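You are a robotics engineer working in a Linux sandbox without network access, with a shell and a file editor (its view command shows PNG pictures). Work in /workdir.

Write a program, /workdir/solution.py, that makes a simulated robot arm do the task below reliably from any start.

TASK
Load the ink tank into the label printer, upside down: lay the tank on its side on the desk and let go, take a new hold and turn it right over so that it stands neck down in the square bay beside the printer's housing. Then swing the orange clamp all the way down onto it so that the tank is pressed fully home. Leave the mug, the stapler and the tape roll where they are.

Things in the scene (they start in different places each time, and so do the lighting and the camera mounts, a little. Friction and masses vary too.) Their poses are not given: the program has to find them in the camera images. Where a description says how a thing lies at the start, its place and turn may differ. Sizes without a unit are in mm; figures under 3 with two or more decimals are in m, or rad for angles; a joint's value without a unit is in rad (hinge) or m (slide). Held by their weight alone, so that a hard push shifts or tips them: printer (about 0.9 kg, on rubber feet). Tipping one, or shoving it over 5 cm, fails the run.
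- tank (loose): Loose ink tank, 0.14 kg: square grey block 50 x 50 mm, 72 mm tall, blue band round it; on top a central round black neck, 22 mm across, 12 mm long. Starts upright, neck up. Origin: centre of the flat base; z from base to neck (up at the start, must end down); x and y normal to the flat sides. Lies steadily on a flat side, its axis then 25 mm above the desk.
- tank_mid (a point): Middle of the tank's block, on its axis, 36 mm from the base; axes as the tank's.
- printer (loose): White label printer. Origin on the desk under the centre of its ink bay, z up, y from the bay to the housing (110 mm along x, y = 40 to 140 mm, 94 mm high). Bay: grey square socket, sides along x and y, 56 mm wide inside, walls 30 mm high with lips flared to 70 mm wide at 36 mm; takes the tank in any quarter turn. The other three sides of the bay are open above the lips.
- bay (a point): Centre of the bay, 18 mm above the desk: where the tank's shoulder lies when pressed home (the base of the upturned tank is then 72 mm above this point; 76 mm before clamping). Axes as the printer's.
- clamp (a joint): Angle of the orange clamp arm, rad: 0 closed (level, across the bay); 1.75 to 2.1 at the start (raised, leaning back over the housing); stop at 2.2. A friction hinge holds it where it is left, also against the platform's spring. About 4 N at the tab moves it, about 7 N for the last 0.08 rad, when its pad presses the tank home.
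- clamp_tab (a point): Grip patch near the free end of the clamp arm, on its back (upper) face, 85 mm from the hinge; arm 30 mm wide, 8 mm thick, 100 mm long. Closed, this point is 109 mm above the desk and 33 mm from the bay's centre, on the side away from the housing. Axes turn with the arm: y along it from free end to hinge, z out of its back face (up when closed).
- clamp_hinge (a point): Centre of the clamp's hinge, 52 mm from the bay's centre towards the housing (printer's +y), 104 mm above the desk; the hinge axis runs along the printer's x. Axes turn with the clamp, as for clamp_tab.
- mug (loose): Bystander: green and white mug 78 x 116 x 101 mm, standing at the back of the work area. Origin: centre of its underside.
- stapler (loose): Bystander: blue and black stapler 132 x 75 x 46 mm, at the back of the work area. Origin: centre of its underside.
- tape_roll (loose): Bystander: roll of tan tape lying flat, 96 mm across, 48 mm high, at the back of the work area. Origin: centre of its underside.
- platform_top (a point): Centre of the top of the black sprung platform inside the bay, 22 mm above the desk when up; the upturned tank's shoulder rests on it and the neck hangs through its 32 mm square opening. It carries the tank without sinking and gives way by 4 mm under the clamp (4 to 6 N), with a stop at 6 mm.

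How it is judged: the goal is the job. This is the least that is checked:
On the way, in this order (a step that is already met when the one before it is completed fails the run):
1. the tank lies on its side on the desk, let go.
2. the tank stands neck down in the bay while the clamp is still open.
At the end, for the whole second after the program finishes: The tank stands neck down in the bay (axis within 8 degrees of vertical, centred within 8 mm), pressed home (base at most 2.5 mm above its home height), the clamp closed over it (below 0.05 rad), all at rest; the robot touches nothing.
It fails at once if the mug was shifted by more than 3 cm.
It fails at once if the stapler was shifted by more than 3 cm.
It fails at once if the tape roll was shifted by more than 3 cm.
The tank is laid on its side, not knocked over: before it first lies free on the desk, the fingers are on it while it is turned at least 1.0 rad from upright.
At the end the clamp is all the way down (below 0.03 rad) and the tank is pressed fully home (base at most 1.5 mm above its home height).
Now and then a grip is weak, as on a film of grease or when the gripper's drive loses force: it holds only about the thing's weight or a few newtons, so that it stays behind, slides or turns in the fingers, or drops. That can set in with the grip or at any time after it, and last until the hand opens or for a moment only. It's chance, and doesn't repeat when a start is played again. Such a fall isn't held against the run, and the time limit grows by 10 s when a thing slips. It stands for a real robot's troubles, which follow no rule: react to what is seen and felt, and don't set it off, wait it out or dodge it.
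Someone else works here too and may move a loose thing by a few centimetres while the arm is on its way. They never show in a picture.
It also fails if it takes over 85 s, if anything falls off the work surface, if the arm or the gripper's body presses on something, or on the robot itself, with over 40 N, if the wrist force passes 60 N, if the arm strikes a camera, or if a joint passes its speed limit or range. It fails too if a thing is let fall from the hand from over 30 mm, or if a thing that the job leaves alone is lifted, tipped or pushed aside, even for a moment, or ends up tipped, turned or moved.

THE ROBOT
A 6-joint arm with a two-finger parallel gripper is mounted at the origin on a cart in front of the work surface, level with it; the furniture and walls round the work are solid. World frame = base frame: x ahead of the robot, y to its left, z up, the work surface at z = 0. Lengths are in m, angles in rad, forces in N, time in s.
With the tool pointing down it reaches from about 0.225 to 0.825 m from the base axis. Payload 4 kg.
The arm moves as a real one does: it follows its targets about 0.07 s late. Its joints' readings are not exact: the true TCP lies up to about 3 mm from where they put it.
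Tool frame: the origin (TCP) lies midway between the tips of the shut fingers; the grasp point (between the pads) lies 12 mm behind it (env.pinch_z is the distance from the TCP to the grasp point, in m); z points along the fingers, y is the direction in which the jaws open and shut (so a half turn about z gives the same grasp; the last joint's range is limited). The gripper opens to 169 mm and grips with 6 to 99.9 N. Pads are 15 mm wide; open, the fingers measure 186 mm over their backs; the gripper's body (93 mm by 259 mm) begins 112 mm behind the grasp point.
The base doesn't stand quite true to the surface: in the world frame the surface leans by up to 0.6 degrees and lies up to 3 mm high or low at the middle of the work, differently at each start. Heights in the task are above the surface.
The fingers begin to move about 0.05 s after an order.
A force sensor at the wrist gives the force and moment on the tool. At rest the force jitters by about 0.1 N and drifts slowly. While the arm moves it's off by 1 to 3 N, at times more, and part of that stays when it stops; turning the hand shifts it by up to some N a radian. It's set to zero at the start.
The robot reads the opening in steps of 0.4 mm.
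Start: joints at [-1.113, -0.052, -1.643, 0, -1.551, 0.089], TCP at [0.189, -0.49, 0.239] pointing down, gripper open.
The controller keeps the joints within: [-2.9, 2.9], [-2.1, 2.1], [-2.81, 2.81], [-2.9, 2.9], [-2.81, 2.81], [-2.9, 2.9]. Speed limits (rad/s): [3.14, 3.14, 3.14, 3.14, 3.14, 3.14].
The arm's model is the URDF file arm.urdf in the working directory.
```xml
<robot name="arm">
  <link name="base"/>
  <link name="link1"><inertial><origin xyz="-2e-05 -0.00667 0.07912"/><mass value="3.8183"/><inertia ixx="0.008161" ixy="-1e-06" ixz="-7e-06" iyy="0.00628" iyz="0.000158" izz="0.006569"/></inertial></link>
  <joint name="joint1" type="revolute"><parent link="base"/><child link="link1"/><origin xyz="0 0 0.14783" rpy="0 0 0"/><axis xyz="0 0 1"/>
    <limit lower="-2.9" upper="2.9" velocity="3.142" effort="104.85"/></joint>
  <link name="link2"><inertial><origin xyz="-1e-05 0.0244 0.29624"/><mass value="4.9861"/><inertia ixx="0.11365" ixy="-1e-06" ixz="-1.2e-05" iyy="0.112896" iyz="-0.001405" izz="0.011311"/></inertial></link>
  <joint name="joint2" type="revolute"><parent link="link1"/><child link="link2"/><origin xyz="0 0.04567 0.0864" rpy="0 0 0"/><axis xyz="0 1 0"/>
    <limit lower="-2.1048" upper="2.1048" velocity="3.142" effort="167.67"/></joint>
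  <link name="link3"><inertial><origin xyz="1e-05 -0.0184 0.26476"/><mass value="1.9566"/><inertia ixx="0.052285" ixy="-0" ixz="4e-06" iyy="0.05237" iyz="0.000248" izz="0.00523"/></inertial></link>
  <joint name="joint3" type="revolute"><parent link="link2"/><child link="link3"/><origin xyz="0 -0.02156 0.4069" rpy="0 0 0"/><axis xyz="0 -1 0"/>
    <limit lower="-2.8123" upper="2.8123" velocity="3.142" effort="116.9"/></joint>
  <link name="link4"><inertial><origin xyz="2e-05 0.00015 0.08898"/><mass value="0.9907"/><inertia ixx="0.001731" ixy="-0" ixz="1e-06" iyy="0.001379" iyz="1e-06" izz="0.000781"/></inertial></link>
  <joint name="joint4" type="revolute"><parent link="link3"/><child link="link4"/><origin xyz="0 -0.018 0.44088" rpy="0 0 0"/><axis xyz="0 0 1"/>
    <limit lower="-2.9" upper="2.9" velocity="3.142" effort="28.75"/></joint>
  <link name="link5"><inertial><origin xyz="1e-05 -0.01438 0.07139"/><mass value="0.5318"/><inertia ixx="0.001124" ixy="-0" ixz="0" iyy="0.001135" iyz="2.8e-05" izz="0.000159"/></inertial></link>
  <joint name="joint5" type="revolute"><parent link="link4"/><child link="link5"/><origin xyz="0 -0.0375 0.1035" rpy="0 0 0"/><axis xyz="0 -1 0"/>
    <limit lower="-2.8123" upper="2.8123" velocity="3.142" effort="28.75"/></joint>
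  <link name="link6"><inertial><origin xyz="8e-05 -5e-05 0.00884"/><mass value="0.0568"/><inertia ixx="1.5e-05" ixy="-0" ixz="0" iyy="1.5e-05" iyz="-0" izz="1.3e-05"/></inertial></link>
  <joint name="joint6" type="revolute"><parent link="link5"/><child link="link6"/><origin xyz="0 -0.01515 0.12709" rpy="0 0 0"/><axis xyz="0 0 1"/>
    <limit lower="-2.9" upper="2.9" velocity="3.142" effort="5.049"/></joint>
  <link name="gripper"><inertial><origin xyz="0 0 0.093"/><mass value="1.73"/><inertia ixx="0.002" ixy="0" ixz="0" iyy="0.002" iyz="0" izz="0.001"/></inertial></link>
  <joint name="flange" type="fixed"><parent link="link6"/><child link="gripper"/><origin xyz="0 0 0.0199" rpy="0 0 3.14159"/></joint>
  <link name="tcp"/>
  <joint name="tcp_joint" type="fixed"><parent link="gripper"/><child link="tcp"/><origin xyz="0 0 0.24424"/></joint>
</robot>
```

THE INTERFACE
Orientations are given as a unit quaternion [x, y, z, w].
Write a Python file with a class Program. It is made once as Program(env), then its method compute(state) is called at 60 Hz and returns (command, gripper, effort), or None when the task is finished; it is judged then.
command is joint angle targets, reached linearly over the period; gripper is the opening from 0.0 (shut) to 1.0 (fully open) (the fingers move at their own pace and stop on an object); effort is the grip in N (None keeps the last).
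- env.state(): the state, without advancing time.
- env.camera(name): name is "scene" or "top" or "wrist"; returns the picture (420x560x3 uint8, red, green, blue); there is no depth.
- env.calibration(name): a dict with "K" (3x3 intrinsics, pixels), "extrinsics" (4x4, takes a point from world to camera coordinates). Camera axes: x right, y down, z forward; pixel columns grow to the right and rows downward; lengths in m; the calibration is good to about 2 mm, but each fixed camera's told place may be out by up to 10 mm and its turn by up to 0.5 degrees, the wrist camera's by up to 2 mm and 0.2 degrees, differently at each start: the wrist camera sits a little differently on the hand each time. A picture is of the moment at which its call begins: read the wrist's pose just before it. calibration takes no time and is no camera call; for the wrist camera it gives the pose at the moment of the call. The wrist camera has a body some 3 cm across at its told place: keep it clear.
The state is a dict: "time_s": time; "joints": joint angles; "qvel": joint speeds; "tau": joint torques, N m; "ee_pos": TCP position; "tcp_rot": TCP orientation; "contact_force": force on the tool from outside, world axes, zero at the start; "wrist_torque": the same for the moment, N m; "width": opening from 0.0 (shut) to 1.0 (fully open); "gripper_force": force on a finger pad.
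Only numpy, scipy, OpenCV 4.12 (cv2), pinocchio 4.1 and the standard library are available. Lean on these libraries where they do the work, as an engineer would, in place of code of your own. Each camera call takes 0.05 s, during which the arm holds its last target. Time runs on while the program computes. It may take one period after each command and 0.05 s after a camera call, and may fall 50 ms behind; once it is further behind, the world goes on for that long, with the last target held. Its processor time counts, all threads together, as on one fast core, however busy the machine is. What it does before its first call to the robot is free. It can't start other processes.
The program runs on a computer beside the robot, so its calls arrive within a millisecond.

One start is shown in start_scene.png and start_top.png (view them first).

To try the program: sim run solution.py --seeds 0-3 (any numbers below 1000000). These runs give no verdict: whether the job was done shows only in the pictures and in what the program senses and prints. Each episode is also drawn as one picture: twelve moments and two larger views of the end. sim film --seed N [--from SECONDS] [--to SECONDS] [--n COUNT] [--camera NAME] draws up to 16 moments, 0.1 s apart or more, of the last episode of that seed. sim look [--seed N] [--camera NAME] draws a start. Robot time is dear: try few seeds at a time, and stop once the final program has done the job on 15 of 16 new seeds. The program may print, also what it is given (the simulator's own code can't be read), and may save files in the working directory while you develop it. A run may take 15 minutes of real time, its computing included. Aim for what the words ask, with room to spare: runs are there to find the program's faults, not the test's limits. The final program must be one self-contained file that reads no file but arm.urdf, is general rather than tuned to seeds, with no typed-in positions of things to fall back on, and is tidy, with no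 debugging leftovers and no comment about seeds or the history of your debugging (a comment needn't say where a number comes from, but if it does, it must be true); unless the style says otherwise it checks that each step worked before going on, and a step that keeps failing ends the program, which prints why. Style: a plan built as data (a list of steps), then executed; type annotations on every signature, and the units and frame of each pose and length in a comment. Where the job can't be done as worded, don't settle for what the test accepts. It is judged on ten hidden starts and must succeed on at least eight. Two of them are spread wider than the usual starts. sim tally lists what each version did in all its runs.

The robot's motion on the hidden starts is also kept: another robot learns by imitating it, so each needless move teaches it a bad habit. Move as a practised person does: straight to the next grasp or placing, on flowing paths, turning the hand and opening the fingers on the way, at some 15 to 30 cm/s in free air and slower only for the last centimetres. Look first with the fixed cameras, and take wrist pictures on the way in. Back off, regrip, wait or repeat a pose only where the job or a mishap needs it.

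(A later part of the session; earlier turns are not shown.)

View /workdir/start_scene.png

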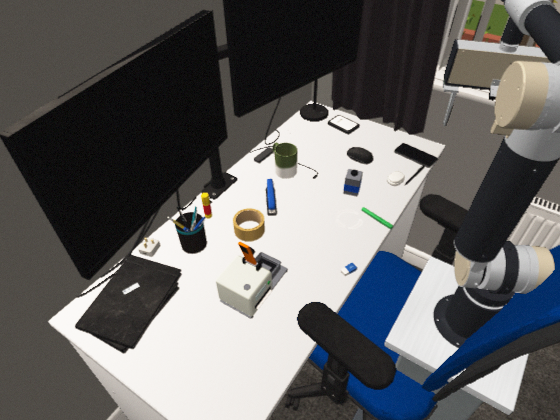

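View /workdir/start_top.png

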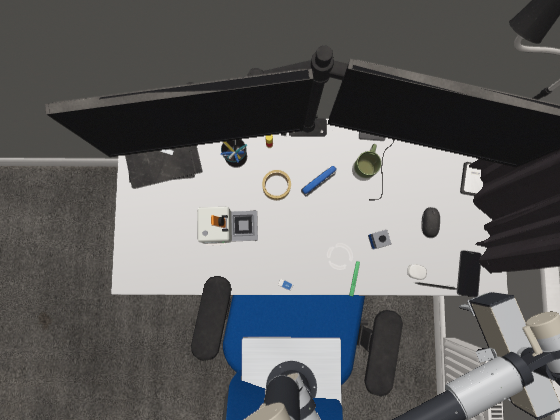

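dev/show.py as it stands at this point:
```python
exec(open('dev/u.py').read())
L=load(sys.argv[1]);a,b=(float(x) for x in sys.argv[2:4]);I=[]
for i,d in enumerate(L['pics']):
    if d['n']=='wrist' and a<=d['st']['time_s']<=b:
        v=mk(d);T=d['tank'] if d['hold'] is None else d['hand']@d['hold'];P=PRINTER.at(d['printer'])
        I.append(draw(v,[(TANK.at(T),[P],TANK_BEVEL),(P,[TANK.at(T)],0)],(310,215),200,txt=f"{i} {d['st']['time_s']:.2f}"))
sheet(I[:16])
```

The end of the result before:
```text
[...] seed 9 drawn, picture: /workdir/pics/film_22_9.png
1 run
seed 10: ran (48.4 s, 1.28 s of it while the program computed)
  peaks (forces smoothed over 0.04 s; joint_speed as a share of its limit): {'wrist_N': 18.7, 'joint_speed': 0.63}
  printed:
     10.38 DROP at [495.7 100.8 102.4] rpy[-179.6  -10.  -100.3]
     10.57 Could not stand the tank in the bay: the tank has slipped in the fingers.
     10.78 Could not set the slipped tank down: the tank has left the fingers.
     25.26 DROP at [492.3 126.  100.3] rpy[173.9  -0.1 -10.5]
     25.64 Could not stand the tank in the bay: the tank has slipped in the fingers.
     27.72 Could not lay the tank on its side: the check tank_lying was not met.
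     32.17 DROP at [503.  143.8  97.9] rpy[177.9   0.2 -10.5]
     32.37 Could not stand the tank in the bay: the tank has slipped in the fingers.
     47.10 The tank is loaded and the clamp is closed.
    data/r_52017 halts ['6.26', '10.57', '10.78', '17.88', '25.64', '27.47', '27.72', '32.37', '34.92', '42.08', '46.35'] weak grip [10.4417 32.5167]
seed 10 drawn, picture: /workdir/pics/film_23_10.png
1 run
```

```bash
cd /workdir; f(){ awk -v a=$2 -v b=$3 '$1>=a&&$1<=b' data/r_$1.txt | cut -c1-140; echo; }; f 24051 0.7 17.4 | head -52; f 53282 20.3 28; f 52017 25 38;  python dev/show.py 24051 11 18; cp pics/m.png pics/m1.png; python dev/show.py 52017 25 37
```

View /workdir/pics/m1.png

View /workdir/pics/m.png

```text
  0.77 choose 8ms [ 448. -238.   36.] head -39 tilt 30 lean 0 gaps clutter 0.041 furn 0.067 prn 0.127
  2.30 track 16ms tank 0.93 [ 423.9 -256.2   37.3] rpy[ 0.  -0.  51.9] d=[-24.  -18.4   1.3]
  2.30 choose 8ms [ 424. -256.   37.] head -38 tilt 30 lean 0 gaps clutter 0.031 furn 0.054 prn 0.146
  2.92 track 16ms tank 0.93 [ 424.1 -256.4   36.5] rpy[ 0.  -0.  51.8] d=[ 0.1 -0.3 -0.7]
  3.97 see_hold 12ms [0.86] [-0.8  1.3  1.5] g=150.0 F=39.9
  4.03 choose 48ms [ 512. -142.   32.] head -83 tilt -60 lean 0 gaps clutter 0.030 furn 0.029 prn 0.145
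  4.39 see_hold 12ms [0.85] [-0.8  1.3  1.5] g=150.0 F=39.9
  5.12 >>> DROP at [ 459.4 -208.2  119.4] rpy[38.  -0.2 33.1]
  5.26 see_hold 68ms [0.66, 0.86, 0.86] [-0.7  1.5  4.6] g=149.6 F=0.0
  5.53 halt 1ms [ 483.3 -179.   116.1] rpy[-179.8   27.6  -66.5] F=[-0.1  0.2  2.4]
  5.53 >>> Could not lay the tank on its side: the tank has left the fingers.
  5.76 choose 2ms [ 484. -185.  171.] head -69 tilt -9 lean 0 gaps clutter 0.079 furn 0.083 prn 0.255
  6.91 find_tank 328ms 0.96 [ 557.5 -183.9   24.4] rpy[90.  -0.  66.5]
  6.91 choose 8ms [ 554. -182.   24.] head -24 tilt 30 lean -0 gaps clutter 0.061 furn 0.126 prn 0.089
  6.91 choose 8ms [ 554. -182.   24.] head -24 tilt 30 lean -0 gaps clutter 0.061 furn 0.126 prn 0.089
  7.92 track 20ms tank 0.94 [ 559.7 -184.7   23.5] rpy[90.  -0.  66.7] d=[ 2.3 -0.7 -0.9]
  8.41 track 16ms tank 0.94 [ 560.4 -184.5   21.9] rpy[90.  -0.  66.8] d=[ 0.7  0.2 -1.6]
  9.39 see_hold 16ms [0.9] [4.8 1.5 2.1] g=60.1 F=39.9
  9.39 choose 2ms [489.  67.  99.] head -83 tilt -60 lean 0 gaps clutter 0.057 furn 0.071 prn 0.023
  9.74 see_hold 12ms [0.9] [4.8 1.5 2.1] g=60.1 F=39.9
 11.06 track 32ms printer 0.89 [479.4  66.2  -0.1] rpy[ 0.  -0.   8.1] d=[-1.9 -1.1 -0. ]
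 11.44 >>> DROP at [501.9   8.   99. ] rpy[173.6  -0.3  10.7]
 11.54 see_hold 12ms [0.88] [4.8 1.5 2.1] g=60.1 F=40.0
 11.54 track 33ms printer 0.93 [480.4  56.7  -1.1] rpy[ 0.  -0.   8.4] d=[-7.7 -7.  -1.1]
 11.76 halt 0ms [491.3  51.8  99.3] rpy[179.9  59.5 -82.7] F=[-1.7  0.2 -2.2]
 11.76 >>> Could not stand the tank in the bay: the tank has slipped in the fingers.
 12.09 halt 0ms [489.2  60.6  98.3] rpy[-179.7   60.   -82.4] F=[-1.4 -1.3  2.7]
 12.26 choose 0ms [492.  27. 168.] head -83 tilt -18 lean 0 gaps clutter 0.088 furn 0.128 prn 0.027
 13.80 find_tank 392ms 0.50 [479.7  57.9  25. ] rpy[90.  -0.  31.1]
 13.80 track 30ms printer 0.86 [481.   54.8  -2. ] rpy[ 0.  -0.   7.4] d=[ 0.6 -2.  -0.9]
 13.88 track 44ms tank 0.54 [470.2  85.1  56.6] rpy[180.   -0.   12.5] d=[-10.7  30.3   0.6]
 15.57 find_leaning_tank 1799ms 0.97 [487.7  54.1  74.7] rpy[141.7 -15.4   8.8]
 15.57 choose 8ms [486.  56.  78.] head -81 tilt -0 lean -15 gaps clutter 0.083 furn 0.135 prn 0.013
 15.57 choose 4ms [486.  56.  78.] head -81 tilt -0 lean -15 gaps clutter 0.083 furn 0.135 prn 0.013
 16.38 track 16ms tank 0.96 [489.3  55.4  69.8] rpy[141.7 -15.4   8.2] d=[ 1.6  1.2 -4.9]
 17.38 see_hold 12ms [0.97] [0.4 1.5 2.7] g=38.3 F=40.0
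 17.38 choose 0ms none
 17.38 halt 0ms [488.4  56.9  72.8] rpy[-164.8   -0.   -81.9] F=[-0.2 -0.3  0.8]
 17.38 >>> Could not stand the tank in the bay: no safe way was found.
 17.38 choose 0ms none
 17.38 halt 0ms [488.4  56.9  72.8] rpy[-164.8   -0.   -81.9] F=[-0.2 -0.3  0.8]
 17.38 >>> Could not stand the tank in the bay: no safe way was found.
 17.38 choose 0ms none
 17.38 halt 0ms [488.4  56.9  72.8] rpy[-164.8   -0.   -81.9] F=[-0.2 -0.3  0.8]
 17.38 >>> Could not stand the tank in the bay: no safe way was found.
 17.38 choose 0ms none
 17.38 halt 0ms [488.4  56.9  72.8] rpy[-164.8   -0.   -81.9] F=[-0.2 -0.3  0.8]
 17.38 >>> Could not stand the tank in the bay: no safe way was found.
 17.38 >>> Giving up: this step has failed 5 times.

 20.30 see_hold 12ms [0.93] [1.8 0.4 2.1] g=60.0 F=40.0
 20.30 track 32ms printer 0.93 [585.1 119.4  -0.7] rpy[ 0.   0.  -7.2] d=[-2.6  1.6  0.4]
 20.33 >>> DROP at [569.9  89.7  92.4] rpy[171.9   0.   -8.9]
 20.60 see_hold 64ms [0.55, 0.66, 0.79] [10.5 -1.8 19.2] g=88.1 F=0.0
 20.60 track 32ms printer 0.90 [585.2 118.3   0.1] rpy[ 0.   0.  -7.3] d=[ 0.1 -1.   0.9]
 20.60 halt 0ms [581.5 109.7  93.8] rpy[-180.    58.9  -97.9] F=[-0.2 -0.7 -2.1]
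 20.60 >>> Could not stand the tank in the bay: the tank has slipped in the fingers.
 20.72 choose 71ms [ 390. -129.   51.] head -97 tilt 2 lean 0 gaps clutter 0.063 furn 0.059 prn 0.032
 20.90 see_hold 67ms [0.5, 0.78, 0.82] [17.7  0.7 13. ] g=89.7 F=39.8
 21.13 see_hold 72ms [0.71, 0.77, 0.77] [19.9  0.7 12.6] g=95.3 F=39.7
 22.63 see_hold 60ms [0.74, 0.87, 0.87] [18.4  1.3 12.4] g=92.5 F=39.7
 23.50 halt 0ms [ 395.3 -122.4   36.2] rpy[-179.8    2.5  -97.1] F=[-0.3  0.8  3.1]
 23.70 track 16ms tank 0.93 [ 392.2 -140.2   23.3] rpy[90.  -0.2 -8.6] d=[ 0.4 -0.3  0.3]
 23.75 track 12ms tank 0.91 [ 383.8 -134.7   23.2] rpy[90.  -0.2 -9.4] d=[-0.   2.5  0. ]
 23.75 track 33ms printer 0.91 [579.4 121.   -1.2] rpy[ 0.   0.  -8.5] d=[ 2.7 -2.8 -0. ]
 23.75 choose 8ms [ 393. -136.   23.] head -99 tilt 38 lean -0 gaps clutter 0.046 furn 0.136 prn 0.136
 26.45 see_hold 12ms [0.94] [3.7 0.4 3.3] g=52.0 F=40.0
 26.45 choose 4ms [589. 117.  98.] head -99 tilt -52 lean 0 gaps clutter 0.046 furn 0.055 prn 0.024
 26.77 halt 0ms [ 392.1 -135.8   29.5] rpy[180.  -37.8 -98.6] F=[-1.3 -0.8 -2.3]
 26.77 >>> Could not stand the tank in the bay: the tank stayed behind.
 26.97 track 19ms tank 0.95 [ 394.5 -140.5   24.1] rpy[90.  -0.2 -8.2] d=[2.9 1.2 1.1]
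 26.97 choose 4ms [ 395. -137.   24.] head -98 tilt 38 lean -0 gaps clutter 0.046 furn 0.137 prn 0.136
 26.97 choose 4ms [ 395. -137.   24.] head -98 tilt 38 lean -0 gaps clutter 0.046 furn 0.137 prn 0.136

 25.26 >>> DROP at [492.3 126.  100.3] rpy[173.9  -0.1 -10.5]
 25.32 see_hold 12ms [0.93] [ 1.7 -0.7  1.2] g=45.0 F=40.0
 25.32 track 29ms printer 0.96 [506.  176.3  -0.9] rpy[  0.   0. -10.] d=[-0.6  4.1 -0.3]
 25.59 see_hold 74ms [0.53, 0.78, 0.92] [12.2  2.5  9.1] g=72.8 F=0.0
 25.64 track 34ms printer 0.90 [506.4 176.4  -0.5] rpy[  0.   0. -10.] d=[0.4 0.1 0.4]
 25.64 halt 0ms [503.9 167.2  96.4] rpy[-179.9   44.6 -100.2] F=[ 1.3  0.1 -1. ]
 25.64 >>> Could not stand the tank in the bay: the tank has slipped in the fingers.
 25.70 choose 50ms [515. -36.  38.] head -100 tilt 17 lean 0 gaps clutter 0.069 furn 0.098 prn 0.029
 26.10 see_hold 64ms [0.58, 0.84, 0.85] [15.1 -0.  13.8] g=88.1 F=39.7
 27.28 see_hold 12ms [0.9] [15.1 -0.  13.8] g=88.1 F=39.7
 27.47 halt 0ms [515.5 -32.6  42.9] rpy[-179.9  -16.5 -100.2] F=[-1.6  6.9 16.5]
 27.67 track 20ms tank 0.68 [512.2 -62.7  28.9] rpy[ 75.4  -0.2 -10.4] d=[ -0.1 -12.   -5.1]
 27.72 track 12ms tank 0.69 [512.3 -48.3  28.8] rpy[ 75.4  -0.2 -10. ] d=[-2.6  8.1  0. ]
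 27.72 track 33ms printer 0.92 [509.3 178.6  -0.5] rpy[  0.    0.  -10.6] d=[ 0.2 -4.2 -0. ]
 27.72 halt 0ms [515.4 -36.1  43. ] rpy[-179.9  -15.8 -100.2] F=[-0.3 -0.1  0. ]
 27.72 >>> Could not lay the tank on its side: the check tank_lying was not met.
 27.72 choose 3ms [513. -59.  28.] head -100 tilt 45 lean -0 gaps clutter 0.044 furn 0.061 prn 0.043
 27.72 choose 4ms [513. -59.  28.] head -100 tilt 45 lean -0 gaps clutter 0.044 furn 0.061 prn 0.043
 30.23 see_hold 56ms [0.71, 0.97, 0.97] [-3.8 -0.8  1.5] g=45.7 F=39.9
 30.23 choose 3ms [506. 171.  92.] head -101 tilt -46 lean 0 gaps clutter 0.044 furn 0.078 prn 0.027
 30.60 see_hold 11ms [0.97] [-3.8 -0.8  1.5] g=45.7 F=39.9
 31.62 track 31ms printer 0.91 [509.3 178.6  -0.5] rpy[  0.    0.  -10.5] d=[-0.1  0.   0. ]
 32.10 see_hold 12ms [0.91] [-3.8 -0.8  1.5] g=45.7 F=39.9
 32.10 track 29ms printer 0.97 [505.9 177.2  -1.5] rpy[  0.   0. -10.] d=[-0.7  4.9 -1.1]
 32.17 >>> DROP at [503.  143.8  97.9] rpy[177.9   0.2 -10.5]
 32.37 halt 0ms [503.8 164.   92.7] rpy[-180.    45.3 -100.3] F=[ 0.9 -0.2 -1. ]
 32.37 >>> Could not stand the tank in the bay: the tank has slipped in the fingers.
 34.92 halt 0ms [514.8 -45.6  74.3] rpy[ 180.    45.8 -100.3] F=[-1.2 -0.3  6.5]
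 35.08 choose 3ms [512. -70. 170.] head -100 tilt -14 lean 0 gaps clutter 0.070 furn 0.125 prn 0.244
 36.48 find_tank 404ms 0.98 [529.   22.9  24.4] rpy[ 90.    0.  -10.8]
 36.48 choose 9ms [530.  27.  24.] head -101 tilt 30 lean 0 gaps clutter 0.046 furn 0.039 prn 0.050
 36.48 choose 7ms [530.  27.  24.] head -101 tilt 30 lean 0 gaps clutter 0.046 furn 0.039 prn 0.050
 37.25 track 20ms tank 0.97 [530.7  21.5  24. ] rpy[ 90.    0.  -10.4] d=[ 1.7 -1.5 -0.4]
 37.77 track 15ms tank 0.97 [531.6  20.8  23.7] rpy[ 90.    0.  -10.4] d=[ 0.8 -0.7 -0.3]
```

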